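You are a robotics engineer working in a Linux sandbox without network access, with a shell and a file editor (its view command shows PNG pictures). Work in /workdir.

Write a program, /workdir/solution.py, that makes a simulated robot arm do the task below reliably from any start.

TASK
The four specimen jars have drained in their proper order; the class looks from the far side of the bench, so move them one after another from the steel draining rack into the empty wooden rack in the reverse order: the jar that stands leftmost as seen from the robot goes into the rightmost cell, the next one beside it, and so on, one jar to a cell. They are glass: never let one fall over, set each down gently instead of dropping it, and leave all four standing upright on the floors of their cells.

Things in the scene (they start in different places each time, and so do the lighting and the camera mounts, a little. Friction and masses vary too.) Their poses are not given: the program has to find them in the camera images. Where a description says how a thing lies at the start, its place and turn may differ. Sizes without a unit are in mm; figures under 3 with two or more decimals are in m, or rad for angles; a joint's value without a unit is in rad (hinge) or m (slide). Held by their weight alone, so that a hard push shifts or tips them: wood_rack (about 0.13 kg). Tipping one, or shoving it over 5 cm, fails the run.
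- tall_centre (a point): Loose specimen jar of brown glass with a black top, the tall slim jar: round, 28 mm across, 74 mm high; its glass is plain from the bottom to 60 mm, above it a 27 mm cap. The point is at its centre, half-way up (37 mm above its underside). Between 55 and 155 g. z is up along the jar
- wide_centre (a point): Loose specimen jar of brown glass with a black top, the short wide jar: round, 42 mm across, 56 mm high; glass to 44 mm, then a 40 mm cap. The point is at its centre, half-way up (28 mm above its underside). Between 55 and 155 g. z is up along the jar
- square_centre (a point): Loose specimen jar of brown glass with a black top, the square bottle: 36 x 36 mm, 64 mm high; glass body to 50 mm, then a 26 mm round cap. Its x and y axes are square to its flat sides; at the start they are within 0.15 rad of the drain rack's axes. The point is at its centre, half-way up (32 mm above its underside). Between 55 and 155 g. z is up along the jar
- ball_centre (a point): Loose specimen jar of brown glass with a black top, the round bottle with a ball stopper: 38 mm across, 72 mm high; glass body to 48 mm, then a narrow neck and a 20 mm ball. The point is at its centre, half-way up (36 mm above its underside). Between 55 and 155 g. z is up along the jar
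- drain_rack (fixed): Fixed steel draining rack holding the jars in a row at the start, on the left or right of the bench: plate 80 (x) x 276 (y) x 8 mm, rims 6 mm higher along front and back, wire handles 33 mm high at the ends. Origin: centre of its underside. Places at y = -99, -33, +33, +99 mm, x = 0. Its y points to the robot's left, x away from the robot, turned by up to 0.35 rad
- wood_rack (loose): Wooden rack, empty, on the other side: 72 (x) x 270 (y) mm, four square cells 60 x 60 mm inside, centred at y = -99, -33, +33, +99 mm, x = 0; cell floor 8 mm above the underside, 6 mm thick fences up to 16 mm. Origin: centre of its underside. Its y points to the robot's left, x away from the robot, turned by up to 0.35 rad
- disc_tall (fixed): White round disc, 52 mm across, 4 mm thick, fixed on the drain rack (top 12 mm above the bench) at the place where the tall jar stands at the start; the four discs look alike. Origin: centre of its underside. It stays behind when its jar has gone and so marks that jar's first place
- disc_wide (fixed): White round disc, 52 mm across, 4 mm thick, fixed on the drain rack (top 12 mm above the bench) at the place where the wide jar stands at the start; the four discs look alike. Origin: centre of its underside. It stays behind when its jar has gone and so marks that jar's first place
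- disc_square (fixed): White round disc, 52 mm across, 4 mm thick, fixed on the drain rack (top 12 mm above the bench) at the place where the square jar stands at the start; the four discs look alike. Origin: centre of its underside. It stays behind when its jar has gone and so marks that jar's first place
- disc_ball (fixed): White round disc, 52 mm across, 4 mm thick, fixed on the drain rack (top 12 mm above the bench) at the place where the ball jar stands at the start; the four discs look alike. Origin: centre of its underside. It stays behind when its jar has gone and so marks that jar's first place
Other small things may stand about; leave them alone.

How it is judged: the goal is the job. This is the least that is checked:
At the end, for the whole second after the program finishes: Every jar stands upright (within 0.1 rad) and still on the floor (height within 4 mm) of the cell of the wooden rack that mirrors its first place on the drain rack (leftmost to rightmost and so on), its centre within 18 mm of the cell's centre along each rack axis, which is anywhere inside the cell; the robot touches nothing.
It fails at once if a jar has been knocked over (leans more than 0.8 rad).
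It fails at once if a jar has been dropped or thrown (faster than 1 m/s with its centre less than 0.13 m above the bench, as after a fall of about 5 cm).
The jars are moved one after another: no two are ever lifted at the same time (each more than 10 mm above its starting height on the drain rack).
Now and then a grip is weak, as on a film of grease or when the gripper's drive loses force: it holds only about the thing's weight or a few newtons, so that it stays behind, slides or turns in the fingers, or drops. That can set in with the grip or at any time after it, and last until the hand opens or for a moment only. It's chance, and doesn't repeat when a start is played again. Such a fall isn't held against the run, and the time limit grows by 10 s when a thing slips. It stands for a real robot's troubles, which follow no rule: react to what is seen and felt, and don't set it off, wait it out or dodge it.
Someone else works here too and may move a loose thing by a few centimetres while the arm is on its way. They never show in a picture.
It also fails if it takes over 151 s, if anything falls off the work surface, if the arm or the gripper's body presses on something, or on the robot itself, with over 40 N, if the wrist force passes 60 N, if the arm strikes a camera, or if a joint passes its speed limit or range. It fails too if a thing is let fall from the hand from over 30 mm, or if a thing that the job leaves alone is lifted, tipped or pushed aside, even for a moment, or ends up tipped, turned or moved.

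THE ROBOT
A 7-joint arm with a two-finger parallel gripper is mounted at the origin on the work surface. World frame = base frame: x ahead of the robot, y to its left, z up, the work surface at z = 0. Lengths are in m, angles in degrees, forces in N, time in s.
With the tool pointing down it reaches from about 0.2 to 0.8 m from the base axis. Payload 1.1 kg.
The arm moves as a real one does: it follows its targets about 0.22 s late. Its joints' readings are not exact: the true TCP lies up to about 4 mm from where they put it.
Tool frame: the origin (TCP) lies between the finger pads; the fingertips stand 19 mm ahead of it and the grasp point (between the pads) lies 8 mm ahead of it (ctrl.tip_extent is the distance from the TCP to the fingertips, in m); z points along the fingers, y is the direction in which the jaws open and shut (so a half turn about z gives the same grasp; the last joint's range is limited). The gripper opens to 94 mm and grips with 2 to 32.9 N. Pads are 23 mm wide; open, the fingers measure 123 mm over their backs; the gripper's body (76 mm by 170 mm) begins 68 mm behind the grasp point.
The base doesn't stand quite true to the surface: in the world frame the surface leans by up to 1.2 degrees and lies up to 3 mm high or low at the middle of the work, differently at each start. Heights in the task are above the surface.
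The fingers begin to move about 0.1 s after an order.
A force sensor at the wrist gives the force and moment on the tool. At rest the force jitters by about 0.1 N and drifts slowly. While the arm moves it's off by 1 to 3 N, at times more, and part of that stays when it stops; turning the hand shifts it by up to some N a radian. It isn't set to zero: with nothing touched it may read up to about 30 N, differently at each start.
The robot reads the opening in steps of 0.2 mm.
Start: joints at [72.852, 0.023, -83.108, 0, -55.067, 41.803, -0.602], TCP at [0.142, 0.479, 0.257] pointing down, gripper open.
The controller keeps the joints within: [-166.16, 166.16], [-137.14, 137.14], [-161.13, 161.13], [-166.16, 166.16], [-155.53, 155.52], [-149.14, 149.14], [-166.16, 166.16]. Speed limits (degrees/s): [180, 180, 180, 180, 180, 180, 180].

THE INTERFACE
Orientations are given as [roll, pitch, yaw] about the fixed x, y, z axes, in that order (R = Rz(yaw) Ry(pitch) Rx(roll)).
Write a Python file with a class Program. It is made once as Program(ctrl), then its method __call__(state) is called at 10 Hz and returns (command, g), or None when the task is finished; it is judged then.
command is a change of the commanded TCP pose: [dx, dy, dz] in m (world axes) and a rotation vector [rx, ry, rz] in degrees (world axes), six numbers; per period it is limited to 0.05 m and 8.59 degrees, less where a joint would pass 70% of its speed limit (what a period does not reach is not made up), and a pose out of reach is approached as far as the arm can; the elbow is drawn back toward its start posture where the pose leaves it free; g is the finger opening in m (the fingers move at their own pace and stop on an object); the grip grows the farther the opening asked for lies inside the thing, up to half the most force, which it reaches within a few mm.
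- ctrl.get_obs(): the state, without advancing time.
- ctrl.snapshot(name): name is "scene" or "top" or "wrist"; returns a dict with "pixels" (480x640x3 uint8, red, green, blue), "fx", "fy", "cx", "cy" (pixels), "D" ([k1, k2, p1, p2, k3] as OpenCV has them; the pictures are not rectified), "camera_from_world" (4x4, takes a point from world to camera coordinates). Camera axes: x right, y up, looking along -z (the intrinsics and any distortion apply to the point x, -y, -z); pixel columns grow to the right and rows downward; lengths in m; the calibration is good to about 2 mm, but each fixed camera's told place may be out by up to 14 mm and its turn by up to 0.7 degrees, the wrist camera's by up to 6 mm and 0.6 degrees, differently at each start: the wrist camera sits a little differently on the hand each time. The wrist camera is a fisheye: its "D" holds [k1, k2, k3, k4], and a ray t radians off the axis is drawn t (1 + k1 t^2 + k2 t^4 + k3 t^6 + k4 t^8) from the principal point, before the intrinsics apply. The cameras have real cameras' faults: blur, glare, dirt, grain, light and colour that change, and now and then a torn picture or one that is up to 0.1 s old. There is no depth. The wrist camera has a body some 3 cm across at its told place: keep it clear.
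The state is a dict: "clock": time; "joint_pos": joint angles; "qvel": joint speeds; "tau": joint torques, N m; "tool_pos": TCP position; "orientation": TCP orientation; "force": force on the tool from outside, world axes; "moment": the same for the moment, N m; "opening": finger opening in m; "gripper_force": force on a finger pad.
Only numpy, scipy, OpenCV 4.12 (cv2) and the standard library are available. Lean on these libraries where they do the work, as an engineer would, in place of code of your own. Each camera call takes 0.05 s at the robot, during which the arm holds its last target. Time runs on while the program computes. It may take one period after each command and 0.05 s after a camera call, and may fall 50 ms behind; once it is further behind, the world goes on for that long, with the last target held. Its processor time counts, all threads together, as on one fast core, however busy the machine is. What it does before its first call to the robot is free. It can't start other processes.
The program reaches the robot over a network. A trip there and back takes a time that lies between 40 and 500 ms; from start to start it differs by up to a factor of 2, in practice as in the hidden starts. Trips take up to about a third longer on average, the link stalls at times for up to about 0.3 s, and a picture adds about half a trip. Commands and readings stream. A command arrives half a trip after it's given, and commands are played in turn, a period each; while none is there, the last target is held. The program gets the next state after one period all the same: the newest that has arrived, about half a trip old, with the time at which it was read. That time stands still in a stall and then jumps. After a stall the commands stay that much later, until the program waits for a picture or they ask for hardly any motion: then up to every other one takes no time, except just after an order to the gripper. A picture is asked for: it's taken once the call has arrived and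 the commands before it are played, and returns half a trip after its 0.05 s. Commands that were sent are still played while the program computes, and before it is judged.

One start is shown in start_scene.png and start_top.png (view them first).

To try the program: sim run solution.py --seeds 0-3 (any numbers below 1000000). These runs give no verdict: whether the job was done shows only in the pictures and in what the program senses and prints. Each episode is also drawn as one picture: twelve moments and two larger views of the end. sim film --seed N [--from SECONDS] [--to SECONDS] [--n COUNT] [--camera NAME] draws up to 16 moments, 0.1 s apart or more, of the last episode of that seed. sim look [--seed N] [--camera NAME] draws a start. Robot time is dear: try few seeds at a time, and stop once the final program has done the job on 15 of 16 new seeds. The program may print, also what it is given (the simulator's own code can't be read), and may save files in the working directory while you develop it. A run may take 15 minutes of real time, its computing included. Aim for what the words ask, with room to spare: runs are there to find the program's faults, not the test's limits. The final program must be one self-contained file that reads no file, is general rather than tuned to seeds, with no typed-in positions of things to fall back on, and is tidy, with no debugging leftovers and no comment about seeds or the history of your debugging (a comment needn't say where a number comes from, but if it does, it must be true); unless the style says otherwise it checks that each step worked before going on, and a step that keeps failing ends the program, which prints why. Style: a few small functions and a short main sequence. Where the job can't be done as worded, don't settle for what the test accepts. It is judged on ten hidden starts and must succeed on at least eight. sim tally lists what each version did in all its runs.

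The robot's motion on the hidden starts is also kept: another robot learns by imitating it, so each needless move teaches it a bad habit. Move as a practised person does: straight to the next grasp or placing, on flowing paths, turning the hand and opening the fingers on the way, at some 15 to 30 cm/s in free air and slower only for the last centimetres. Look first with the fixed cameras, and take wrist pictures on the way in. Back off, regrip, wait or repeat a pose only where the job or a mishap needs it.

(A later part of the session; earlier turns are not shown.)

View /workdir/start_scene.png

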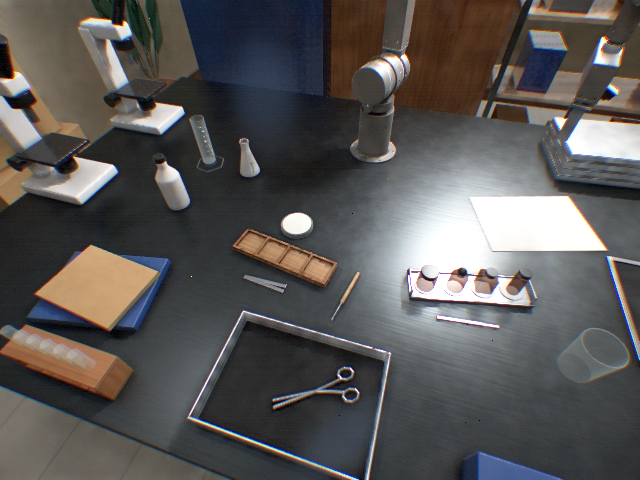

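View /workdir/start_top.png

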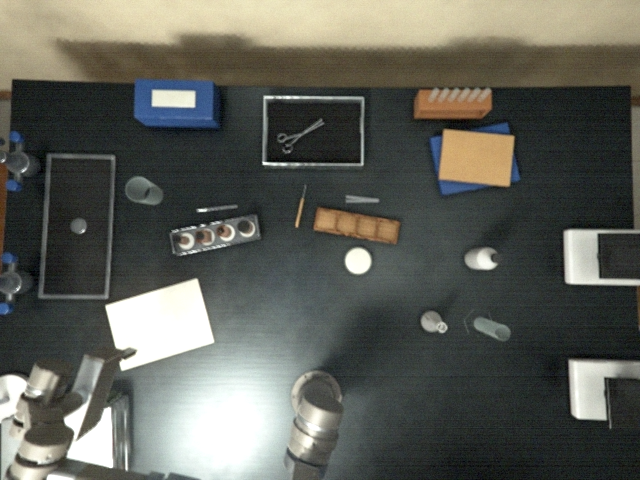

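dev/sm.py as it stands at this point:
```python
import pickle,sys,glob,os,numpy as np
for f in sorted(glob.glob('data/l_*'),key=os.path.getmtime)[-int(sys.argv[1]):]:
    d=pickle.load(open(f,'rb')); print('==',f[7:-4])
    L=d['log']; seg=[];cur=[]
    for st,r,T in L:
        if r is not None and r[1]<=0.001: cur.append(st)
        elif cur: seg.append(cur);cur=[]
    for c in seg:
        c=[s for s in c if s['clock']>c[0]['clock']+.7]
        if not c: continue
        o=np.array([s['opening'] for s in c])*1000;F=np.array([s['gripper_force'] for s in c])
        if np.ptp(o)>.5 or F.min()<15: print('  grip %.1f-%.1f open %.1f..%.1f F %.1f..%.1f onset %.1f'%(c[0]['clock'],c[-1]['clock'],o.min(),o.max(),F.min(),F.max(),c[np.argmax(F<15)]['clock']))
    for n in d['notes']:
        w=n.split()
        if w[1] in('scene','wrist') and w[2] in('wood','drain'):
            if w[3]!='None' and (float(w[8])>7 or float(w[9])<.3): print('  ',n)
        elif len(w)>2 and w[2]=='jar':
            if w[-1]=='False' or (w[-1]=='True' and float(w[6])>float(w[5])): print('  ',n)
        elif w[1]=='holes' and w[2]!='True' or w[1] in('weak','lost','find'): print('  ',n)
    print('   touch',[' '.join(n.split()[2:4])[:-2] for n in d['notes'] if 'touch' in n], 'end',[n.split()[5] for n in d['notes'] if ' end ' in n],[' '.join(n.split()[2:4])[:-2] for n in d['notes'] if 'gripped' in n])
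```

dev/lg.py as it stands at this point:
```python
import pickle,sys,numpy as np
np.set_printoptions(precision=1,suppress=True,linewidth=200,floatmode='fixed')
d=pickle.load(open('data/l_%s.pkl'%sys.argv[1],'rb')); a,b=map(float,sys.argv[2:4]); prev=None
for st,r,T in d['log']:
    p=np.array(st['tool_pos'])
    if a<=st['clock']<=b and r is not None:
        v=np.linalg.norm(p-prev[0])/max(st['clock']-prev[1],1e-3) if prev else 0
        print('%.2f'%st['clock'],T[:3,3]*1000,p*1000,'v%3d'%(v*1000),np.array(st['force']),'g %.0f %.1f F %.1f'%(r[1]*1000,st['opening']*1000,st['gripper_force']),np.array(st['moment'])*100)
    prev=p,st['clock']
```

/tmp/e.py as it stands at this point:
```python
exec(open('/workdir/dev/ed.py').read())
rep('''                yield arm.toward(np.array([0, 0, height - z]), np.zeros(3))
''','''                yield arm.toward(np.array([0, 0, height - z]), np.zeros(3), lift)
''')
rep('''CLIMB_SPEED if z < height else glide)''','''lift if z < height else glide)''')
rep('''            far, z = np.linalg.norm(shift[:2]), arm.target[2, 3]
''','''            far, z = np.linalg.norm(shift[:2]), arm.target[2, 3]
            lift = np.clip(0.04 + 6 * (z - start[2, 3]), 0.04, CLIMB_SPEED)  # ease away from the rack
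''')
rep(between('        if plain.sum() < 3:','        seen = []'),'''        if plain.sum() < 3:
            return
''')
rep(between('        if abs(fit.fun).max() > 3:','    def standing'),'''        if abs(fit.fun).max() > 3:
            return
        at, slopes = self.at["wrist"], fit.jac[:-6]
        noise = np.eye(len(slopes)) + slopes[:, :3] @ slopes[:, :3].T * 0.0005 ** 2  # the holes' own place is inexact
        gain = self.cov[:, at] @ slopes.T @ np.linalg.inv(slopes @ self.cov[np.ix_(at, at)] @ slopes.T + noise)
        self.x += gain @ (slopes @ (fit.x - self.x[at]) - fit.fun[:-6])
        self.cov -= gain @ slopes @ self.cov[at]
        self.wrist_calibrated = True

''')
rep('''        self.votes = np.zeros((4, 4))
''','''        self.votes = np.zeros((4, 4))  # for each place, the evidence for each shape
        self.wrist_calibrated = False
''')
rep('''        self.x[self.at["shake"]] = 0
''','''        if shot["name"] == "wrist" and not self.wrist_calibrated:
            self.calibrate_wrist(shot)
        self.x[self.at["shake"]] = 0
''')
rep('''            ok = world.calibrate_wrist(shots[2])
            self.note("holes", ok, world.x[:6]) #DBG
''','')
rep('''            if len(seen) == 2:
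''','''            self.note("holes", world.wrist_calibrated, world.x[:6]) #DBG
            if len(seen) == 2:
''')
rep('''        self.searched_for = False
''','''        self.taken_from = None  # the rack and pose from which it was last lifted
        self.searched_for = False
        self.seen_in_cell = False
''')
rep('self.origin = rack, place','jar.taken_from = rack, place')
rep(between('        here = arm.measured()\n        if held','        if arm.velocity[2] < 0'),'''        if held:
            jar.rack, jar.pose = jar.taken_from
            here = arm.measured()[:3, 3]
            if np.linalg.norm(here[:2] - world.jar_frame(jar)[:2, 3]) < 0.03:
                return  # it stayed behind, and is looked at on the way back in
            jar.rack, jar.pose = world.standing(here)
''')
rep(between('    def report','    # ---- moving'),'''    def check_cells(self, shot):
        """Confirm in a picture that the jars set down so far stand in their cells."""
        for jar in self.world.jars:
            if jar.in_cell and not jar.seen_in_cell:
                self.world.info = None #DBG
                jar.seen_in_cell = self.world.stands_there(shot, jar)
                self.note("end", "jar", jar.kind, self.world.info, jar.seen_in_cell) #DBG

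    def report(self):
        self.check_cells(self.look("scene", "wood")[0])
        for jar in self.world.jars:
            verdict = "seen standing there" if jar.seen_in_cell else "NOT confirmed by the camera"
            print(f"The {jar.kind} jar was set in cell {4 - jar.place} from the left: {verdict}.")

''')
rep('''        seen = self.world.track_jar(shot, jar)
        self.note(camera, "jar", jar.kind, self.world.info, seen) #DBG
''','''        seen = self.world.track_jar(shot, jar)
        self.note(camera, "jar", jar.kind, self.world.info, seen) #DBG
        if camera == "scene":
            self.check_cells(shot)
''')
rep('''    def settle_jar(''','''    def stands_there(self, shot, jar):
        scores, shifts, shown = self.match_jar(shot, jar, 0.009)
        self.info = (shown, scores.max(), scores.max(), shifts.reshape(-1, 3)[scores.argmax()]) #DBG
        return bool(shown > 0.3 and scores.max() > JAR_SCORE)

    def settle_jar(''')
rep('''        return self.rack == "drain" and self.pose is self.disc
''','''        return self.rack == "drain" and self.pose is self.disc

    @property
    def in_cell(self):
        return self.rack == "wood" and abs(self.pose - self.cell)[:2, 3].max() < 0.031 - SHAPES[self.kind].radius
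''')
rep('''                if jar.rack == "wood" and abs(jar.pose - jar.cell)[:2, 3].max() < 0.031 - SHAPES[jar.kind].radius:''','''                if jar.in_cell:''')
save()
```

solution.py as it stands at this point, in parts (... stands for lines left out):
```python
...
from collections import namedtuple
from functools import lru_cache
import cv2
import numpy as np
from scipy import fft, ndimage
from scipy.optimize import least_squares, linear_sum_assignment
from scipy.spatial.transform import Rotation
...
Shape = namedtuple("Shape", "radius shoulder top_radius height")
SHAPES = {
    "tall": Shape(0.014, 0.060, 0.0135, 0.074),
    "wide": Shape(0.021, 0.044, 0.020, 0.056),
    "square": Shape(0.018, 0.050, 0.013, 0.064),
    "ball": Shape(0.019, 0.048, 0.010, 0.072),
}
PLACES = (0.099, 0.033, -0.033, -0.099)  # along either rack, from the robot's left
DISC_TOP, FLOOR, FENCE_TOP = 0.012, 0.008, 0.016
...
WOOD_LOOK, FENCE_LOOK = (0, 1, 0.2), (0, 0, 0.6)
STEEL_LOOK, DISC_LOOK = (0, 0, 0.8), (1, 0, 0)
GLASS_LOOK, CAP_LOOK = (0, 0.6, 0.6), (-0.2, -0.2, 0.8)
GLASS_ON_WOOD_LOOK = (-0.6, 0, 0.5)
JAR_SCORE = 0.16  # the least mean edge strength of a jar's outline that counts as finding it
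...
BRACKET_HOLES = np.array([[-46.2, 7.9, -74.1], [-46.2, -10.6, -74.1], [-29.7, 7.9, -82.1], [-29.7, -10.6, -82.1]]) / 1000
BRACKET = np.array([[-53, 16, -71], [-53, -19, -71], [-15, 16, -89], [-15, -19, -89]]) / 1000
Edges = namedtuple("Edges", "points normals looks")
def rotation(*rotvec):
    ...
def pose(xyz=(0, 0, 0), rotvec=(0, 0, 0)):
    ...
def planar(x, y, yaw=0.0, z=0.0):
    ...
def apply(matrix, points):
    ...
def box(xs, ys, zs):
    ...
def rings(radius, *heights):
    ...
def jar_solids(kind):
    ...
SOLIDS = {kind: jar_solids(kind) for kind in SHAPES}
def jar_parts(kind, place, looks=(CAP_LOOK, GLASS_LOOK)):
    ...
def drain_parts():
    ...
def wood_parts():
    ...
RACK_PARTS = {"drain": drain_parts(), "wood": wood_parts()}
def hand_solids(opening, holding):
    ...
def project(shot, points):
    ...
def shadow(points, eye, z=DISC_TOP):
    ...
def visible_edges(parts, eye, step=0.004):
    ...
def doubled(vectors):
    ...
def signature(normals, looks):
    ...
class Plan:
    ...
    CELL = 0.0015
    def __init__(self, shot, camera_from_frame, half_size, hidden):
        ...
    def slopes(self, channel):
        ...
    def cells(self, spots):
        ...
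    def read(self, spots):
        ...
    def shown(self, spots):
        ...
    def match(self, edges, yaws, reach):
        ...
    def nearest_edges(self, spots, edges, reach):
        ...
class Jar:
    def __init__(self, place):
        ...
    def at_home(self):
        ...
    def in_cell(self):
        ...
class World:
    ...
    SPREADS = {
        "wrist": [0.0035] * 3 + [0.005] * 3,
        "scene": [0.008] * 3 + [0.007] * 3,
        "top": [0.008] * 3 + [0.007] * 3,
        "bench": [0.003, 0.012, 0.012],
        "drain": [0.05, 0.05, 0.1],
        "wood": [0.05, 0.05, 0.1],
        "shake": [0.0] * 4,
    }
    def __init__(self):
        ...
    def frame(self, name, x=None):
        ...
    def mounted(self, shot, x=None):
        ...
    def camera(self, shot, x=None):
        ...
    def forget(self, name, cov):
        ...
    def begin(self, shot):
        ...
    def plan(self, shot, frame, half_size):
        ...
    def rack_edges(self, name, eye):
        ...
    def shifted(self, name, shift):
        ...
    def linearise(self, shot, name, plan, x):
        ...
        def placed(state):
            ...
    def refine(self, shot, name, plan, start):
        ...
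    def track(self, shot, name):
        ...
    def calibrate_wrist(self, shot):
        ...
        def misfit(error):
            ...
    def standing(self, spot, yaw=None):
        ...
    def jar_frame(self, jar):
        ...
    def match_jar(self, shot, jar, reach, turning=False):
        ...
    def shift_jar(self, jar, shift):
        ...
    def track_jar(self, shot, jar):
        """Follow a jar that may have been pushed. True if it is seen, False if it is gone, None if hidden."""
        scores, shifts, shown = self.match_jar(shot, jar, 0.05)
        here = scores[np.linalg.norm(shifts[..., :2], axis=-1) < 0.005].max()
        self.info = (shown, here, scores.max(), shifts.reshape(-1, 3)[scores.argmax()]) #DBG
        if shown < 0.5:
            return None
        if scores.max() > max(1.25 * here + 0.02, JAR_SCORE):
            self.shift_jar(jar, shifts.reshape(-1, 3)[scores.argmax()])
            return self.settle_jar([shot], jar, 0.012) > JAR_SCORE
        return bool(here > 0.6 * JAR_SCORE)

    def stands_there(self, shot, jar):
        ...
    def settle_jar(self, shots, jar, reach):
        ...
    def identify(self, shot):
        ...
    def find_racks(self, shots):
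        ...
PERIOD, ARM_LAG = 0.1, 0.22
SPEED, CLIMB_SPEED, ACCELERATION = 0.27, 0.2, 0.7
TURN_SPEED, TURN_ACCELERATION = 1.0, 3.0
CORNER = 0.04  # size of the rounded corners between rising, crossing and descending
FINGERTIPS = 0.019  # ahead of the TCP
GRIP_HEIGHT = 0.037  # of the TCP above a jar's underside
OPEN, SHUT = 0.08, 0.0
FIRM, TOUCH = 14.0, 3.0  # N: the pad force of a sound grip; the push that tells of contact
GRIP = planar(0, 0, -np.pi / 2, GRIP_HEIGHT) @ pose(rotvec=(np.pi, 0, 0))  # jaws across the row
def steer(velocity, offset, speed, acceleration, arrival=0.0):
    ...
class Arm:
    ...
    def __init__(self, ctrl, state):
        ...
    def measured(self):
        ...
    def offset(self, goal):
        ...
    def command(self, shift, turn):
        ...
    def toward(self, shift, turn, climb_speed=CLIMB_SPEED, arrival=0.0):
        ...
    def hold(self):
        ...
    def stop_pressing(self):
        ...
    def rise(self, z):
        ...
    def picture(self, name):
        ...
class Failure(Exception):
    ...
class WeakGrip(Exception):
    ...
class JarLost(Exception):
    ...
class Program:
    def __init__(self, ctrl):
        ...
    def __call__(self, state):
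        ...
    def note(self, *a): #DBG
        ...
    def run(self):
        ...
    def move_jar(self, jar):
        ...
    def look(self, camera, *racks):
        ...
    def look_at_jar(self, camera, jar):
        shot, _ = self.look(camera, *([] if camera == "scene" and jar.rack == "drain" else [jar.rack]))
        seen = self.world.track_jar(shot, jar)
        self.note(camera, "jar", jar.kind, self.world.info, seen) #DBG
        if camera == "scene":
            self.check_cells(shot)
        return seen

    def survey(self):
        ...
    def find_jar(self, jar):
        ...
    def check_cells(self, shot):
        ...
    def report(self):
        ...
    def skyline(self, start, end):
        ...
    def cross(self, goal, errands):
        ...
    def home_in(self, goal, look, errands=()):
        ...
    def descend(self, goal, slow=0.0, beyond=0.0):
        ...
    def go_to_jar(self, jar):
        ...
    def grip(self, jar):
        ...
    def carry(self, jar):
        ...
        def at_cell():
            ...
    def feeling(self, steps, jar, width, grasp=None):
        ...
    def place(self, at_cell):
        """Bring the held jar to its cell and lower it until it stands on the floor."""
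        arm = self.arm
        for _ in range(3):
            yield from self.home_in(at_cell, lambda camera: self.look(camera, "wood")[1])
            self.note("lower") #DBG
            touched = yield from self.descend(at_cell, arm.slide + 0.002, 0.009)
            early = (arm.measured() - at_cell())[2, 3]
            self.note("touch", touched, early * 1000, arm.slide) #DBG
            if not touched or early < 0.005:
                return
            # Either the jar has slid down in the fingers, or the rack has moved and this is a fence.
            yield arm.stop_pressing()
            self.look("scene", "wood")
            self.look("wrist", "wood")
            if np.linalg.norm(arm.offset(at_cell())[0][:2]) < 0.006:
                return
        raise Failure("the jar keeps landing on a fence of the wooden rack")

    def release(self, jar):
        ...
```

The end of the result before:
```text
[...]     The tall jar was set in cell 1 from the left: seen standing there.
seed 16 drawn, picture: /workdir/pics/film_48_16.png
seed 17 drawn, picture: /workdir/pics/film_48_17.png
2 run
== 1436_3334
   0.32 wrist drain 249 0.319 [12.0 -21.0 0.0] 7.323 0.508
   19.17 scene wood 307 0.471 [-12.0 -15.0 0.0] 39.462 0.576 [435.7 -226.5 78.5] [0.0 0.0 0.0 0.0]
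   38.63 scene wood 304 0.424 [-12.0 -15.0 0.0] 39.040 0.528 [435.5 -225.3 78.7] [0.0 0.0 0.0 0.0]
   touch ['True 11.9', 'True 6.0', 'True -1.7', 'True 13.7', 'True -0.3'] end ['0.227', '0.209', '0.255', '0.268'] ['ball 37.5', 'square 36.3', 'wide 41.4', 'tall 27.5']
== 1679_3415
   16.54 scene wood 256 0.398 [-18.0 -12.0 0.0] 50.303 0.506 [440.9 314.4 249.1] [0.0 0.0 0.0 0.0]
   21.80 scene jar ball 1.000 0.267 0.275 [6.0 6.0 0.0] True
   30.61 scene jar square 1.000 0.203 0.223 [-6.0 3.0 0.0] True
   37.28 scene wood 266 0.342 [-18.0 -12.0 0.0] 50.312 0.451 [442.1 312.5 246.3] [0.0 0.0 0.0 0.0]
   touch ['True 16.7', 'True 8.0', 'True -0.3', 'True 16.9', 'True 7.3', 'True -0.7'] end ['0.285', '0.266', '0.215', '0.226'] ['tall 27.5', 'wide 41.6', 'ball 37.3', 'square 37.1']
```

```bash
cd /workdir; cat > /tmp/e.py <<'E'
exec(open('/workdir/dev/ed.py').read())
rep('''self.look(camera, *([] if camera == "scene" and jar.rack == "drain" else [jar.rack]))''','self.look(camera, jar.rack)')
rep('''        here = scores[np.linalg.norm(shifts[..., :2], axis=-1) < 0.005].max()
''','''        near = 0.004 if jar.taken_from else 0.007  # one that slipped may have shifted only a little
        here = scores[np.linalg.norm(shifts[..., :2], axis=-1) < near].max()
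''')
rep('early < 0.005','early < 0.004')
save()
E
python3 /tmp/e.py; sed -n 1,520p solution.py
```

```bash
cd /workdir; sim run dev/run.py --seeds 100-107 | grep -v -E "drawn|printed|seen standing"; python3 dev/sm.py 8
```

```text
"""Move four specimen jars from the draining rack into the wooden rack, in the reverse order.

The racks and jars are found by matching their outlines in the pictures. One Kalman filter joins
what the three cameras see, and calibrates them as it goes. The hand grips each jar across the row,
carries it over in one arch and sets it down by touch, feeling all the while whether the grip holds.
"""
from collections import namedtuple
from functools import lru_cache

import cv2
import numpy as np
from scipy import fft, ndimage
from scipy.optimize import least_squares, linear_sum_assignment
from scipy.spatial.transform import Rotation

cv2.setNumThreads(1)

# ---------------------------------------------------------------- the things

Shape = namedtuple("Shape", "radius shoulder top_radius height")
SHAPES = {
    "tall": Shape(0.014, 0.060, 0.0135, 0.074),
    "wide": Shape(0.021, 0.044, 0.020, 0.056),
    "square": Shape(0.018, 0.050, 0.013, 0.064),
    "ball": Shape(0.019, 0.048, 0.010, 0.072),
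}
PLACES = (0.099, 0.033, -0.033, -0.099)  # along either rack, from the robot's left
DISC_TOP, FLOOR, FENCE_TOP = 0.012, 0.008, 0.016

# How an outline shows: weights of (brighter inside, redder inside, any contrast).
WOOD_LOOK, FENCE_LOOK = (0, 1, 0.2), (0, 0, 0.6)
STEEL_LOOK, DISC_LOOK = (0, 0, 0.8), (1, 0, 0)
GLASS_LOOK, CAP_LOOK = (0, 0.6, 0.6), (-0.2, -0.2, 0.8)
GLASS_ON_WOOD_LOOK = (-0.6, 0, 0.5)

JAR_SCORE = 0.16  # the least mean edge strength of a jar's outline that counts as finding it

# The camera's bracket in the tool frame: its screw holes and its outline.
BRACKET_HOLES = np.array([[-46.2, 7.9, -74.1], [-46.2, -10.6, -74.1], [-29.7, 7.9, -82.1], [-29.7, -10.6, -82.1]]) / 1000
BRACKET = np.array([[-53, 16, -71], [-53, -19, -71], [-15, 16, -89], [-15, -19, -89]]) / 1000

Edges = namedtuple("Edges", "points normals looks")


@lru_cache(maxsize=64)
def rotation(*rotvec):
    return cv2.Rodrigues(np.array(rotvec, float))[0]


def pose(xyz=(0, 0, 0), rotvec=(0, 0, 0)):
    matrix = np.eye(4)
    matrix[:3, :3] = rotation(*rotvec)
    matrix[:3, 3] = xyz
    return matrix


def planar(x, y, yaw=0.0, z=0.0):
    return pose((x, y, z), (0, 0, yaw))


def apply(matrix, points):
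    return points @ matrix[:3, :3].T + matrix[:3, 3]


def box(xs, ys, zs):
    return np.array([(x, y, z) for x in xs for y in ys for z in zs])


def rings(radius, *heights):
    a = np.linspace(0, 2 * np.pi, 20, endpoint=False)
    return np.vstack([np.c_[radius * np.cos(a), radius * np.sin(a), 0 * a + z] for z in heights])


def jar_solids(kind):
    """Corner points of a jar's top and of its glass; the origin is the middle of its underside."""
    r, shoulder, top_r, height = SHAPES[kind]
    glass = box((-r, r), (-r, r), (0, shoulder)) if kind == "square" else rings(r, 0, shoulder)
    if kind == "ball":
        return np.vstack([rings(top_r * np.cos(a), height - top_r * (1 - np.sin(a)))
                          for a in np.linspace(-1.2, 1.2, 7)]), glass
    return rings(top_r, shoulder, height), glass


SOLIDS = {kind: jar_solids(kind) for kind in SHAPES}


def jar_parts(kind, place, looks=(CAP_LOOK, GLASS_LOOK)):
    return [(apply(place, solid), look) for solid, look in zip(SOLIDS[kind], looks)]


def drain_parts():
    discs = [(rings(0.026, DISC_TOP) + (0, y, 0), DISC_LOOK) for y in PLACES]
    return discs + [(box((-0.04, 0.04), (-0.138, 0.138), (0, 0.014)), STEEL_LOOK)]


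def wood_parts():
    cells = [(box((-0.03, 0.03), (y - 0.03, y + 0.03), (FENCE_TOP,)), FENCE_LOOK) for y in PLACES]
    return cells + [(box((-0.036, 0.036), (-0.135, 0.135), (0, FENCE_TOP)), WOOD_LOOK)]


RACK_PARTS = {"drain": drain_parts(), "wood": wood_parts()}


def hand_solids(opening, holding):
    """Convex pieces, in the tool frame, that cover the hand and what it holds."""
    gap = opening / 2 - 0.002
    solids = [box((-0.04, 0.04), (-0.087, 0.087), (-0.17, -0.058)), BRACKET]
    solids += [box((-0.015, 0.015), (s * gap, s * (gap + 0.022)), (-0.06, 0.021)) for s in (1, -1)]
    return solids + [rings(0.024, -0.035, 0.05)] * holding


# ---------------------------------------------------------------- pictures

def project(shot, points):
    """Pixels of points given in camera coordinates."""
    p = (points * (1, -1, -1)).reshape(-1, 1, 3)
    matrix = np.array([[shot["fx"], 0, shot["cx"]], [0, shot["fy"], shot["cy"]], [0, 0, 1.0]])
    lens = cv2.fisheye if len(shot["D"]) == 4 else cv2
    p[..., 2] = np.maximum(p[..., 2], 1e-3)
    pixels = lens.projectPoints(p, np.zeros(3), np.zeros(3), matrix, np.array(shot["D"], float))[0]
    return pixels.reshape(*points.shape[:-1], 2)


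def shadow(points, eye, z=DISC_TOP):
    """Where the rays from the eye through the points meet a level plane."""
    drop = np.maximum(eye[2] - points[..., 2:], 0.01)
    return eye[:2] + (points[..., :2] - eye[:2]) * (eye[2] - z) / drop


def visible_edges(parts, eye, step=0.004):
    """Points along the outlines of convex parts, listed front to back, as the eye sees them.

    Parts that are not flat hide what comes after them; a look of None does only that."""
    found, fronts = [], []
    for corners, look in parts:
        flat = shadow(corners, eye).astype(np.float32)
        loop = cv2.convexHull(flat, returnPoints=False).ravel()
        if len(loop) < 3:
            continue
        loop = np.append(loop, loop[0])
        sides = np.diff(flat[loop], axis=0)
        lengths = np.linalg.norm(sides, axis=1)
        inward = sides[:, ::-1] * (-1, 1) / lengths[:, None]
        if look is not None:
            ends = np.r_[0, np.cumsum(lengths)]
            along = np.arange(step / 2, ends[-1], step)
            points = np.stack([np.interp(along, ends, c) for c in corners[loop].T], 1)
            spots, keep = shadow(points, eye), np.ones(len(along), bool)
            for normals, offsets in fronts:
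                keep &= (spots @ normals.T - offsets).min(1) < -0.0015
            normals = inward[np.searchsorted(ends, along) - 1]
            found.append((points[keep], normals[keep], np.tile(look, (keep.sum(), 1))))
        if np.ptp(corners[:, 2]) > 0.005:
            fronts.append((inward, (inward * flat[loop[:-1]]).sum(1)))
    return Edges(*map(np.vstack, zip(*found)))


def doubled(vectors):
    """Vectors with their angles doubled, so that opposite ones agree."""
    x, y = vectors[..., 0], vectors[..., 1]
    return np.stack([x * x - y * y, 2 * x * y], -1) / (np.hypot(x, y)[..., None] + 1e-6)


def signature(normals, looks):
    """The weights with which edges read a Plan's six feature maps."""
    return np.hstack([normals, normals, doubled(normals)]) * np.repeat(looks, 2, axis=1)


class Plan:
    """A picture redrawn as seen from straight above a frame's origin, as maps of edge strength."""

    CELL = 0.0015

    def __init__(self, shot, camera_from_frame, half_size, hidden):
        self.from_camera = np.linalg.inv(camera_from_frame)
        self.eye = self.from_camera[:3, 3]
        self.pixel = np.linalg.norm(self.eye) / shot["fx"]
        blocks = np.ceil(np.array(half_size) / self.CELL / 8).astype(int) + 1
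        self.centre = 8 * blocks - 8.5
        xs, ys = ((np.arange(-n, n) + 0.5) * 8 * self.CELL for n in blocks)
        grid = np.stack(np.broadcast_arrays(xs[:, None], ys, DISC_TOP), -1)
        source = project(shot, apply(camera_from_frame, grid)).astype(np.float32)
        source = cv2.resize(source, None, fx=8, fy=8)[8:-8, 8:-8]
        image = cv2.remap(shot["pixels"], source, None, cv2.INTER_CUBIC).astype(np.float32)
        clear = cv2.inRange(source, (2, 2), (637, 477))
        for solid in hidden:
            hull = cv2.convexHull(self.cells(shadow(solid, self.eye))[:, ::-1].astype(np.int32))
            cv2.fillConvexPoly(clear, hull, 0)
        self.clear = cv2.erode(clear, np.ones((3, 3))) > 0
        image = cv2.GaussianBlur(image, (0, 0), max(0.6, 0.4 * self.pixel / self.CELL))
        light, red = self.slopes(image @ np.float32([0.3, 0.5, 0.2])), self.slopes(image[..., 0] - image[..., 2])
        self.features = light, red, doubled(light)

    def slopes(self, channel):
        """Gradients, levelled so that every clear edge counts about the same."""
        dx, dy = cv2.Sobel(channel, -1, 0, 1), cv2.Sobel(channel, -1, 1, 0)
        size = cv2.magnitude(dx, dy)
        sample = size[::4, ::4][self.clear[::4, ::4]]
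        grain, strong = np.percentile(sample, (50, 97)) if len(sample) else (0, 0)
        gain = self.clear / (cv2.dilate(size, np.ones((3, 3))) + np.float32(1.5 * grain + 0.1 * strong + 4))
        return np.dstack([dx * gain, dy * gain])

    def cells(self, spots):
        return spots / self.CELL + self.centre

    def read(self, spots):
        """The features at an (n, m, 2) array of spots."""
        where = self.cells(spots)[..., ::-1].astype(np.float32)
        return np.dstack([cv2.remap(pair, where, None, cv2.INTER_LINEAR) for pair in self.features])

    def shown(self, spots):
        where = self.cells(spots)[None, :, ::-1].astype(np.float32)
        return cv2.remap(self.clear.view(np.uint8), where, None, cv2.INTER_NEAREST)[0] > 0

    def match(self, edges, yaws, reach):
        """Mean edge strength for every turn and shift of a model; returns it and the (x, y, yaw) of each."""
        coarse = np.dstack([cv2.pyrDown(pair) for pair in self.features])
        size = [fft.next_fast_len(n, real=True) for n in coarse.shape[:2]]
        spectra = fft.rfft2(coarse.transpose(2, 0, 1), size)
        clear = fft.rfft2(self.clear[::2, ::2].astype(np.float32), size)
        steps = [np.arange(-n, n + 1) for n in np.ceil(np.array(reach) / (2 * self.CELL)).astype(int)]
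        scores = []
        for yaw in yaws:
            turn = planar(0, 0, yaw)
            at = np.rint(self.cells(shadow(apply(turn, edges.points), self.eye)) / 2).astype(int) % size
            weights = np.c_[signature(edges.normals @ turn[:2, :2].T, edges.looks), np.ones(len(at))]
            stamp = np.zeros((7, *size), np.float32)
            np.add.at(stamp, (slice(None), at[:, 0], at[:, 1]), weights.T)
            stamp = fft.rfft2(stamp).conj()
            total, count = fft.irfft2(np.array([(spectra * stamp[:6]).sum(0), clear * stamp[6]]), size)[:, steps[0][:, None], steps[1]]
            scores.append(total / (np.maximum(count, 0) + 25))
        yaw, x, y = np.meshgrid(yaws, steps[0] * 2 * self.CELL, steps[1] * 2 * self.CELL, indexing="ij")
        return np.array(scores), np.stack([x, y, yaw], -1)

    def nearest_edges(self, spots, edges, reach):
        """How far along each normal the picture's edge lies, and its strength."""
        offsets = np.linspace(-reach, reach, 17)
        profile = self.read(spots[:, None] + offsets[:, None] * edges.normals[:, None])
        profile = np.einsum("nmc,nc->nm", profile, signature(edges.normals, edges.looks))
        best = (profile * (1 - 0.4 * (offsets / reach) ** 2)).argmax(1)
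        inner = np.clip(best, 1, 15)
        before, peak, after = (profile[np.arange(len(best)), inner + k] for k in (-1, 0, 1))
        vertex = np.clip((after - before) / np.maximum(2 * (2 * peak - before - after), 1e-3), -1, 1)
        return offsets[inner] + vertex * reach / 8, np.maximum(peak, 0) * (best == inner)


# ---------------------------------------------------------------- the estimate

class Jar:
    def __init__(self, place):
        self.place = place
        self.kind = "ball"  # stands in for any jar until they have been told apart
        self.disc = planar(0, PLACES[place], z=DISC_TOP)
        self.cell = planar(0, PLACES[3 - place], z=FLOOR)
        self.rack, self.pose = "drain", self.disc  # its pose in a rack's frame; no rack while in the hand
        self.taken_from = None  # the rack and pose from which it was last lifted
        self.searched_for = False
        self.seen_in_cell = False

    @property
    def at_home(self):
        return self.rack == "drain" and self.pose is self.disc

    @property
    def in_cell(self):
        return self.rack == "wood" and abs(self.pose - self.cell)[:2, 3].max() < 0.031 - SHAPES[self.kind].radius


class World:
    """A Kalman filter over the cameras' mounting errors, the bench's lean and the racks' poses."""

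    # "shake" is the error of the hand's pose in the current wrist picture.
    SPREADS = {
        "wrist": [0.0035] * 3 + [0.005] * 3,
        "scene": [0.008] * 3 + [0.007] * 3,
        "top": [0.008] * 3 + [0.007] * 3,
        "bench": [0.003, 0.012, 0.012],
        "drain": [0.05, 0.05, 0.1],
        "wood": [0.05, 0.05, 0.1],
        "shake": [0.0] * 4,
    }

    def __init__(self):
        spreads = np.concatenate(list(self.SPREADS.values()))
        ends = np.cumsum([len(s) for s in self.SPREADS.values()])
        self.at = dict(zip(self.SPREADS, np.split(np.arange(len(spreads)), ends[:-1])))
        self.x, self.cov = np.zeros(len(spreads)), np.diag(spreads ** 2)
        self.jars = [Jar(place) for place in range(4)]
        self.votes = np.zeros((4, 4))  # for each place, the evidence for each shape
        self.wrist_calibrated = False

    def frame(self, name, x=None):
        """A rack's pose in the world."""
        x = self.x if x is None else x
        height, lean_x, lean_y = x[self.at["bench"]]
        px, py, yaw = x[self.at[name]]
        return pose((0.5, 0, height), (lean_x, lean_y, 0)) @ planar(px - 0.5, py, yaw)

    def mounted(self, shot, x=None):
        """camera_from_world, corrected for the camera's mounting error."""
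        error = (self.x if x is None else x)[self.at[shot["name"]]]
        return pose(error[:3], error[3:]) @ shot["camera_from_world"]

    def camera(self, shot, x=None):
        """The corrected camera_from_world."""
        x = self.x if x is None else x
        matrix = self.mounted(shot, x)
        if shot["name"] == "wrist":
            *shift, yaw = x[self.at["shake"]]
            tcp = shot["hand"][:3, 3]
            matrix = matrix @ pose(tcp, (0, 0, -yaw)) @ pose(-tcp - shift)
        return matrix

    def forget(self, name, cov):
        at = self.at[name]
        self.cov[at], self.cov[:, at] = 0, 0
        self.cov[np.ix_(at, at)] = cov

    def begin(self, shot):
        """Prepare for a new picture, which may be a little older than the hand's pose told with it."""
        if shot["name"] == "wrist" and not self.wrist_calibrated:
            self.calibrate_wrist(shot)
        self.x[self.at["shake"]] = 0
        self.forget("shake", np.diag([0.001, 0.001, 0.001, 0.003]) ** 2 + np.outer(shot["twist"], shot["twist"]) * 0.04 ** 2)
        for name in RACK_PARTS:
            self.cov[self.at[name], self.at[name]] += np.square([0.0003, 0.0003, 0.001])

    def plan(self, shot, frame, half_size):
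        camera = self.camera(shot)
        hand = shot["hand"]
        if shot["name"] == "wrist":
            hand = np.linalg.inv(camera) @ self.mounted(shot) @ hand
        hidden = [apply(np.linalg.inv(frame) @ hand, solid) for solid in shot["solids"]]
        return Plan(shot, camera @ frame, half_size, hidden)

    def rack_edges(self, name, eye):
        jars = sorted((j for j in self.jars if j.rack == name), key=lambda j: np.linalg.norm(j.pose[:3, 3] - eye))
        parts = [(solid, look if j.at_home else None) for j in jars for solid, look in jar_parts(j.kind, j.pose)]
        return visible_edges(parts + RACK_PARTS[name], eye)

    def shifted(self, name, shift):
        """The state with a rack shifted in its own frame."""
        x = self.x.copy()
        x[self.at[name]] += planar(0, 0, x[self.at[name][2]])[:3, :3] @ shift
        return x

    def linearise(self, shot, name, plan, x):
        """The rack's edges, their spots in the plan, and how they move along their normals with the state."""
        def placed(state):
            return plan.from_camera @ self.camera(shot, state) @ self.frame(name, state)

        here = placed(x)
        edges = self.rack_edges(name, apply(np.linalg.inv(here), plan.eye))
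        edges = edges._replace(normals=edges.normals @ here[:2, :2].T)
        spots = shadow(apply(here, edges.points), plan.eye)
        slopes = np.zeros((len(spots), len(x)))
        for k in np.concatenate([self.at[n] for n in (shot["name"], name, "bench", "shake")]):
            nudged = x.copy()
            nudged[k] += 1e-4
            slopes[:, k] = ((shadow(apply(placed(nudged), edges.points), plan.eye) - spots) * edges.normals).sum(1) / 1e-4
        return edges, spots, slopes

    def refine(self, shot, name, plan, start):
        """An iterated, robust filter step on a rack's edges; returns the state, its covariance and the fit's quality."""
        edges, spots, slopes = self.linearise(shot, name, plan, start)
        information, x = np.linalg.inv(self.cov), start
        noise = 0.0004 + 0.4 * plan.pixel
        for reach in (0.005, 0.004, 0.003, 0.003):
            moved = spots + (slopes @ (x - start))[:, None] * edges.normals
            offsets, strength = plan.nearest_edges(moved, edges, reach + 0.5 * plan.pixel)
            weights = strength / (1 + (offsets / (0.5 * reach)) ** 2)
            weights = weights / (noise ** 2 * (2 + weights.sum() / 40))
            gained = information + slopes.T @ (slopes * weights[:, None])
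            x = x + np.linalg.solve(gained, slopes.T @ (weights * offsets) + information @ (self.x - x))
        quality = (strength * (abs(offsets) < 2 * noise)).sum() / (plan.shown(moved).sum() + 25)
        return x, np.linalg.inv(gained), quality

    def track(self, shot, name):
        """Update a rack from a picture; returns whether it was seen well enough for that."""
        plan = self.plan(shot, self.frame(name), (0.15, 0.23))
        edges, spots, slopes = self.linearise(shot, name, plan, self.x)
        shown = plan.shown(spots)
        if shown.sum() < 50:
            return False
        own = slopes[shown][:, self.at[name]] @ planar(0, 0, self.x[self.at[name][2]])[:3, :3]
        as_shift = np.linalg.lstsq(own, slopes[shown], rcond=None)[0]
        spread = as_shift @ self.cov @ as_shift.T + np.diag([0.003, 0.003, 0.02]) ** 2
        loose = name == "wood"
        for turns in (1, 7) if loose else (1,):
            scores, shifts = plan.match(edges, np.arange(-turns, turns + 1) * 0.035, (0.055, 0.055))
            surprise = np.einsum("...i,...i", shifts @ np.linalg.inv(spread), shifts)
            belief = scores - np.minimum(0.005 * surprise, 0.07 if loose else 1)
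            best = np.unravel_index(belief.argmax(), belief.shape)
            if surprise[best] < 3 and scores[best] > 0.28:
                break
        before = self.cov.copy()
        moved = loose and surprise[best] > 9
        if moved:
            self.forget(name, np.diag([0.03, 0.03, 0.1]) ** 2)
        x, cov, quality = self.refine(shot, name, plan, self.shifted(name, shifts[best]))
        self.info = (shown.sum(), scores[best], shifts[best], surprise[best], quality) #DBG
        seen = quality > (0.3 if moved else 0.22)
        self.x, self.cov = (x, cov) if seen else (self.x, before)
        return seen

    def calibrate_wrist(self, shot):
        """Measure how the wrist camera sits on the hand from the dark holes in its bracket."""
        grey = np.log(shot["pixels"].astype(np.float32).mean(2) + 10)
        dark = cv2.GaussianBlur(grey, (0, 0), 5) - cv2.GaussianBlur(grey, (0, 0), 2.5)
        holes = apply(shot["camera_from_world"] @ shot["hand"], BRACKET_HOLES)
        shifts = box(np.arange(-14, 15) / 2000, np.arange(-14, 15) / 2000, np.arange(-7, 8) / 1000)
        tries = np.rint(project(shot, holes + shifts[:, None])).astype(int)
        darkness = cv2.dilate(np.minimum(dark, 0.2), np.ones((3, 3)))[tries[..., 1], tries[..., 0]]
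        best = darkness.sum(1).argmax()
        plain = darkness[best] > 0.04
        if plain.sum() < 3:
            return
        seen = []
        for u, v in tries[best, plain]:
            patch = dark[v - 4:v + 5, u - 4:u + 5]
            seen.append(np.add(ndimage.center_of_mass(np.maximum(patch - 0.7 * patch.max(), 0))[::-1], (u - 4, v - 4)))

        def misfit(error):
            pixels = project(shot, apply(pose(error[:3], error[3:]), holes[plain]))
            return np.r_[(pixels - seen).ravel(), error / self.SPREADS["wrist"]]

        fit = least_squares(misfit, np.r_[shifts[best], 0, 0, 0], x_scale=0.001)
        if abs(fit.fun).max() > 3:
            return
        at, slopes = self.at["wrist"], fit.jac[:-6]
        noise = np.eye(len(slopes)) + slopes[:, :3] @ slopes[:, :3].T * 0.0005 ** 2  # the holes' own place is inexact
        gain = self.cov[:, at] @ slopes.T @ np.linalg.inv(slopes @ self.cov[np.ix_(at, at)] @ slopes.T + noise)
        self.x += gain @ (slopes @ (fit.x - self.x[at]) - fit.fun[:-6])
        self.cov -= gain @ slopes @ self.cov[at]
        self.wrist_calibrated = True

    def standing(self, spot, yaw=None):
        """The rack whose frame suits a jar that stands at a point of the world, and its pose in that frame."""
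        local = {name: apply(np.linalg.inv(self.frame(name)), spot) for name in RACK_PARTS}
        name = min(local, key=lambda n: np.linalg.norm(local[n][:2]))
        x, y, _ = local[name]
        z = FLOOR if abs(x) < 0.045 and abs(y) < 0.14 else 0.0
        if name == "drain" and min(np.hypot(x, y - place) for place in PLACES) < 0.03:
            z = DISC_TOP
        turn = 0 if yaw is None else (yaw - self.x[self.at[name][2]] + np.pi / 4) % (np.pi / 2) - np.pi / 4
        return name, planar(x, y, turn, z)

    def jar_frame(self, jar):
        return self.frame(jar.rack) @ jar.pose

    def match_jar(self, shot, jar, reach, turning=False):
        """Scores of a jar's outline around its supposed place, the poses tried, and the share of it in view."""
        frame = self.jar_frame(jar)
        plan = self.plan(shot, frame, (reach + 0.11, reach + 0.11))
        glass = GLASS_ON_WOOD_LOOK if jar.rack == "wood" and jar.pose[2, 3] > 0 else GLASS_LOOK
        edges = visible_edges(jar_parts(jar.kind, np.eye(4), (CAP_LOOK, glass)), plan.eye, 0.003)
        yaws = np.arange(-3, 4) * np.pi / 14 if turning and jar.kind == "square" else (0,)
        scores, shifts = plan.match(edges, yaws, (reach, reach))
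        for other in self.jars:
            if other.rack and other is not jar:
                taken = apply(np.linalg.inv(frame), self.jar_frame(other)[:3, 3])
                scores[np.linalg.norm(shifts[..., :2] - taken[:2], axis=-1) < 0.03] = 0
        return scores, shifts, plan.shown(shadow(edges.points, plan.eye)).mean()

    def shift_jar(self, jar, shift):
        frame = self.jar_frame(jar) @ planar(*shift)
        yaw = np.arctan2(frame[1, 0], frame[0, 0]) if jar.kind == "square" else None
        jar.rack, jar.pose = self.standing(frame[:3, 3], yaw)

    def track_jar(self, shot, jar):
        """Follow a jar that may have been pushed. True if it is seen, False if it is gone, None if hidden."""
        scores, shifts, shown = self.match_jar(shot, jar, 0.05)
        near = 0.004 if jar.taken_from else 0.007  # one that slipped may have shifted only a little
        here = scores[np.linalg.norm(shifts[..., :2], axis=-1) < near].max()
        self.info = (shown, here, scores.max(), shifts.reshape(-1, 3)[scores.argmax()]) #DBG
        if shown < 0.5:
            return None
        if scores.max() > max(1.25 * here + 0.02, JAR_SCORE):
            self.shift_jar(jar, shifts.reshape(-1, 3)[scores.argmax()])
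            return self.settle_jar([shot], jar, 0.012) > JAR_SCORE
        return bool(here > 0.6 * JAR_SCORE)

    def stands_there(self, shot, jar):
        scores, shifts, shown = self.match_jar(shot, jar, 0.009)
        self.info = (shown, scores.max(), scores.max(), shifts.reshape(-1, 3)[scores.argmax()]) #DBG
        return bool(shown > 0.3 and scores.max() > JAR_SCORE)

    def settle_jar(self, shots, jar, reach):
        """Move a jar to where the pictures together show it best; returns the score there."""
        matches = [self.match_jar(shot, jar, reach, turning=True) for shot in shots]
        total = sum(np.maximum(scores, 0) ** 2 for scores, _, _ in matches)
        self.shift_jar(jar, matches[0][1].reshape(-1, 3)[total.argmax()])
        return np.sqrt(total.max())

    def identify(self, shot):
        """Tell the jars on the draining rack apart by how well each shape fits each place."""
        plan = self.plan(shot, self.frame("drain"), (0.15, 0.23))
        near = np.array([(dx, dy) for dx in (-1, 0, 1) for dy in (-1, 0, 1)]) * 0.001
        for jar in self.jars:
            for k, kind in enumerate(SHAPES):
                edges = visible_edges(jar_parts(kind, jar.pose), plan.eye, 0.003)
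                spots = shadow(edges.points, plan.eye)
                fits = np.einsum("nmc,nc->m", plan.read(spots[:, None] + near), signature(edges.normals, edges.looks))
                self.votes[jar.place, k] += fits.max() / len(spots) * 0.002 / plan.pixel
        for place, k in zip(*linear_sum_assignment(-self.votes)):
            self.jars[place].kind = list(SHAPES)[k]

    def find_racks(self, shots):
        """Search both halves of the bench in the fixed cameras' pictures for the two racks."""
        found = {}
        for side in (1, -1):
            origin = planar(0.52, 0.22 * side)
            plans = [self.plan(shot, origin, (0.3, 0.34)) for shot in shots]
            for name in RACK_PARTS:
                total = 0
                for plan in plans:
                    scores, shifts = plan.match(self.rack_edges(name, plan.eye), np.arange(-6, 7) * 0.06, (0.21, 0.18))
                    # The cameras disagree by some centimetres until they are calibrated.
                    total = total + np.array([cv2.blur(cv2.dilate(s, np.ones((11, 11))), (5, 5)) for s in scores])
                best = np.unravel_index(total.argmax(), total.shape)
```

```text
seed 100: ran (42.82 s, 2.09 s of it while the program computed)
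  peaks (forces smoothed over 0.04 s; joint_speed as a share of its limit): {'wrist_N': 17.26, 'joint_speed': 0.47}
    ID 1301_2969
    The grip on the wide jar was weak: gripping again.
    The grip on the wide jar was weak: gripping again.
seed 101: ran (38.33 s, 2.17 s of it while the program computed)
  peaks (forces smoothed over 0.04 s; joint_speed as a share of its limit): {'wrist_N': 11.39, 'joint_speed': 0.36}
    ID 1964_2970
    The grip on the square jar was weak: gripping again.
seed 102: ran (35.62 s, 2.09 s of it while the program computed)
  peaks (forces smoothed over 0.04 s; joint_speed as a share of its limit): {'wrist_N': 15.68, 'joint_speed': 0.27}
    ID 1437_3266
seed 103: ran (37.73 s, 1.97 s of it while the program computed)
  peaks (forces smoothed over 0.04 s; joint_speed as a share of its limit): {'wrist_N': 16.84, 'joint_speed': 0.44}
    ID 1669_3208
seed 104: ran (43.87 s, 2.52 s of it while the program computed)
  peaks (forces smoothed over 0.04 s; joint_speed as a share of its limit): {'wrist_N': 12.93, 'joint_speed': 0.26}
    ID 1847_3431
    The grip on the square jar was weak: gripping again.
seed 105: ran (38.95 s, 4.2 s of it while the program computed)
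  peaks (forces smoothed over 0.04 s; joint_speed as a share of its limit): {'wrist_N': 16.87, 'joint_speed': 0.35}
    ID 2059_2866
seed 106: ran (39.68 s, 3.87 s of it while the program computed)
  peaks (forces smoothed over 0.04 s; joint_speed as a share of its limit): {'wrist_N': 13.4, 'joint_speed': 0.3}
    ID 1873_3383
seed 107: ran (36.0 s, 1.44 s of it while the program computed)
  peaks (forces smoothed over 0.04 s; joint_speed as a share of its limit): {'wrist_N': 14.57, 'joint_speed': 0.42}
    ID 1964_3462
8 run
== 1669_3208
   touch ['True -0.0', 'True 0.5', 'True 0.4', 'True 0.2'] end ['0.285', '0.296', '0.297', '0.303'] ['square 35.9', 'wide 41.6', 'ball 37.5', 'tall 27.5']
== 1437_3266
   touch ['True -0.4', 'True 0.9', 'True 0.7', 'True 0.6'] end ['0.237', '0.235', '0.244', '0.296'] ['square 35.9', 'ball 37.5', 'wide 41.6', 'tall 27.5']
== 1964_2970
  grip 12.6-13.4 open 36.0..36.0 F 2.6..2.7 onset 12.6
   12.47 weak 35.979 9.250
   28.98 scene drain 349 0.197 [0.0 0.0 0.0] 0.000 0.280 [504.6 -180.2 62.8] [0.0 0.0 0.0 0.0]
   touch ['True 1.0', 'True 0.2', 'True -0.0', 'True -0.1'] end ['0.275', '0.214', '0.296', '0.268'] ['tall 27.5', 'square 36.9', 'square 35.9', 'wide 41.6', 'ball 37.5']
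== 1301_2969
  grip 15.1-15.9 open 41.6..41.8 F 7.4..16.5 onset 15.1
  grip 17.4-18.2 open 41.6..41.8 F 4.9..16.4 onset 17.4
   13.17 end jar ball 1.000 0.157 0.157 [3.0 0.0 0.0] False
   15.01 weak 41.808 8.118
   17.26 weak 41.808 5.751
   26.57 end jar ball 1.000 0.159 0.159 [3.0 0.0 0.0] False
   34.89 scene drain 400 0.154 [0.0 0.0 0.0] 0.000 0.289 [518.9 301.7 -324.0] [0.0 0.0 0.0 0.0]
   touch ['True -2.7', 'True -1.3', 'True -0.7', 'True -0.2'] end ['0.157', '0.159', '0.219', '0.165', '0.218', '0.230'] ['ball 37.5', 'wide 41.6', 'wide 41.6', 'wide 41.6', 'tall 27.5', 'square 35.9']
== 1873_3383
   touch ['True -1.3', 'True -0.4', 'True -0.2', 'True -0.1'] end ['0.220', '0.258', '0.222', '0.269'] ['square 36.9', 'ball 37.5', 'tall 27.5', 'wide 41.6']
== 2059_2866
   touch ['True -2.8', 'True 0.1', 'True -0.0', 'True -0.1'] end ['0.248', '0.254', '0.286', '0.271'] ['wide 41.6', 'square 36.1', 'tall 27.5', 'ball 37.5']
== 1847_3431
  grip 16.7-17.1 open 36.0..36.0 F 6.7..6.7 onset 16.7
   16.52 weak 35.979 12.329
   touch ['False -5.2', 'True -1.5', 'True -1.1', 'True -0.8'] end ['0.420', '0.314', '0.340', '0.325'] ['ball 37.5', 'square 37.1', 'square 35.9', 'tall 27.5', 'wide 41.6']
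== 1964_3462
   touch ['True -0.4', 'True 0.7', 'True 0.4', 'True 0.5'] end ['0.242', '0.289', '0.296', '0.358'] ['tall 27.5', 'wide 41.6', 'ball 37.5', 'square 35.9']
```

```bash
cd /workdir; grep -m1 touch data/n_1847_3431.txt; t=$(grep -m1 touch data/n_1847_3431.txt | cut -d' ' -f1); python3 dev/lg.py 1847_3431 $(python3 -c "print($t-1.2,$t+.5)"); head -24 data/n_1847_3431.txt; ls -t pics | head -8
```

```bash
cd /workdir; cp $(ls -t pics/film_*_100.png | head -1) pics/a.png
```

View /workdir/pics/a.png

```text
10.74 touch False -5.218 0.000
9.54 [ 474.2 -385.2   60.4] [ 479.4 -384.8   92.5] v150 [ 1.0 -2.9  2.1] g 0 37.6 F 16.4 [7.4 6.7 2.6]
9.64 [ 474.2 -385.2   54.6] [ 479.2 -385.1   85.6] v 69 [ 1.3 -3.7  3.2] g 0 37.6 F 16.4 [5.9 2.9 3.3]
9.74 [ 474.2 -385.2   50.9] [ 477.5 -385.1   77.0] v 87 [ 1.2 -3.6  3.6] g 0 37.6 F 16.4 [5.1 5.5 2.4]
9.84 [ 474.2 -385.2   48.4] [ 475.7 -384.7   67.6] v 96 [ 1.3 -3.6  2.8] g 0 37.6 F 16.4 [5.3 6.5 3.1]
9.94 [ 474.2 -385.2   46.8] [ 474.9 -384.5   60.1] v 75 [ 0.8 -4.0  2.5] g 0 37.6 F 16.4 [5.4 5.6 2.8]
10.04 [ 474.2 -385.2   45.6] [ 474.7 -384.5   54.9] v 51 [ 0.3 -4.2  2.8] g 0 37.6 F 16.4 [5.6 4.9 3.2]
10.14 [ 474.2 -385.2   44.4] [ 474.7 -384.6   51.6] v 33 [ 0.7 -3.2  3.1] g 0 37.6 F 16.4 [5.6 5.0 3.0]
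10.24 [ 474.2 -385.2   43.2] [ 474.7 -384.6   49.3] v 22 [ 0.9 -3.2  3.1] g 0 37.6 F 16.4 [5.5 5.2 2.6]
10.34 [ 474.2 -385.2   42.0] [ 474.7 -384.6   47.6] v 16 [ 1.1 -3.5  2.9] g 0 37.6 F 16.4 [5.7 5.8 2.4]
10.44 [ 474.2 -385.2   40.8] [ 474.7 -384.6   46.2] v 14 [ 1.2 -3.4  2.7] g 0 37.6 F 16.4 [5.1 5.5 3.0]
10.54 [ 474.2 -385.2   39.6] [ 474.7 -384.6   44.9] v 13 [ 1.0 -3.3  2.7] g 0 37.6 F 16.4 [5.9 4.7 3.2]
10.64 [ 474.2 -385.2   38.6] [ 474.7 -384.6   43.6] v 12 [ 1.0 -3.3  2.7] g 0 37.6 F 16.4 [5.9 5.1 2.9]
10.74 [ 474.2 -385.2   41.4] [ 474.6 -384.6   42.4] v 12 [ 1.0 -3.6  2.9] g 60 37.6 F 16.4 [5.2 5.1 2.5]
10.84 [ 474.2 -385.2   41.4] [ 474.8 -384.7   41.9] v  4 [ 0.2 -2.6  8.5] g 60 37.6 F 16.4 [18.2 16.0  3.0]
11.14 [ 474.2 -385.2   45.4] [ 475.0 -384.9   41.3] v  2 [ 0.8 -3.2  4.0] g 60 59.3 F 0.0 [5.0 4.7 2.5]
0.32 scene drain 514 0.266 [6.0 9.0 -35.0] 0.160 0.462
0.32 scene wood 419 0.452 [12.0 3.0 0.0] 0.058 0.558
0.32 top drain 509 0.498 [-15.0 -3.0 0.0] 1.043 0.646
0.32 top wood 412 0.532 [0.0 0.0 0.0] 0.000 0.566
0.32 wrist drain 378 0.331 [15.0 -6.0 0.0] 3.221 0.521
0.32 wrist wood None
0.32 holes True [-2.5 -2.9 1.1 -0.1 -1.8 -3.0]
0.32 fetch
2.67 wrist drain 226 0.386 [-3.0 0.0 0.0] 0.120 0.564 [537.9 308.9 -260.9] [3.1 -0.5 -1.4 0.4]
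2.67 wrist wood None [485.9 -286.1 -61.9] [3.1 -0.5 -1.4 0.4]
3.29 scene drain 539 0.334 [0.0 0.0 0.0] 0.000 0.538 [537.8 309.1 -261.0] [0.0 0.0 0.0 0.0]
3.29 scene jar ball 1.000 0.294 0.294 [0.0 -3.0 0.0] True
3.81 wrist drain 79 0.324 [0.0 0.0 35.0] 2.778 0.464 [537.0 309.2 -260.9] [4.1 -0.8 -1.9 0.1]
3.81 wrist jar ball 0.241 0.295 0.295 [-3.0 0.0 0.0] None
3.81 descend
4.82 wrist drain None [537.0 309.2 -260.9] [0.0 0.0 0.0 0.0]
4.82 wrist wood None [485.3 -286.5 -61.3] [0.0 0.0 0.0 0.0]
5.02 gripped ball 37.587 16.418
8.63 scene wood 419 0.428 [0.0 0.0 0.0] 0.000 0.546 [485.1 -286.7 -61.6] [0.0 0.0 0.0 0.0]
9.44 wrist wood 348 0.392 [-6.0 0.0 0.0] 1.616 0.538 [480.8 -286.3 -65.7] [0.5 -0.0 1.4 -0.3]
9.44 lower
10.74 touch False -5.218 0.000
10.96 wrist wood 279 0.343 [0.0 -3.0 0.0] 0.807 0.499 [480.3 -286.1 -65.9] [0.2 -0.1 0.2 -0.1]
11.14 fetch
film_56_107.png
film_56_106.png
film_56_105.png
film_56_104.png
film_56_103.png
film_56_102.png
film_56_101.png
film_56_100.png
```

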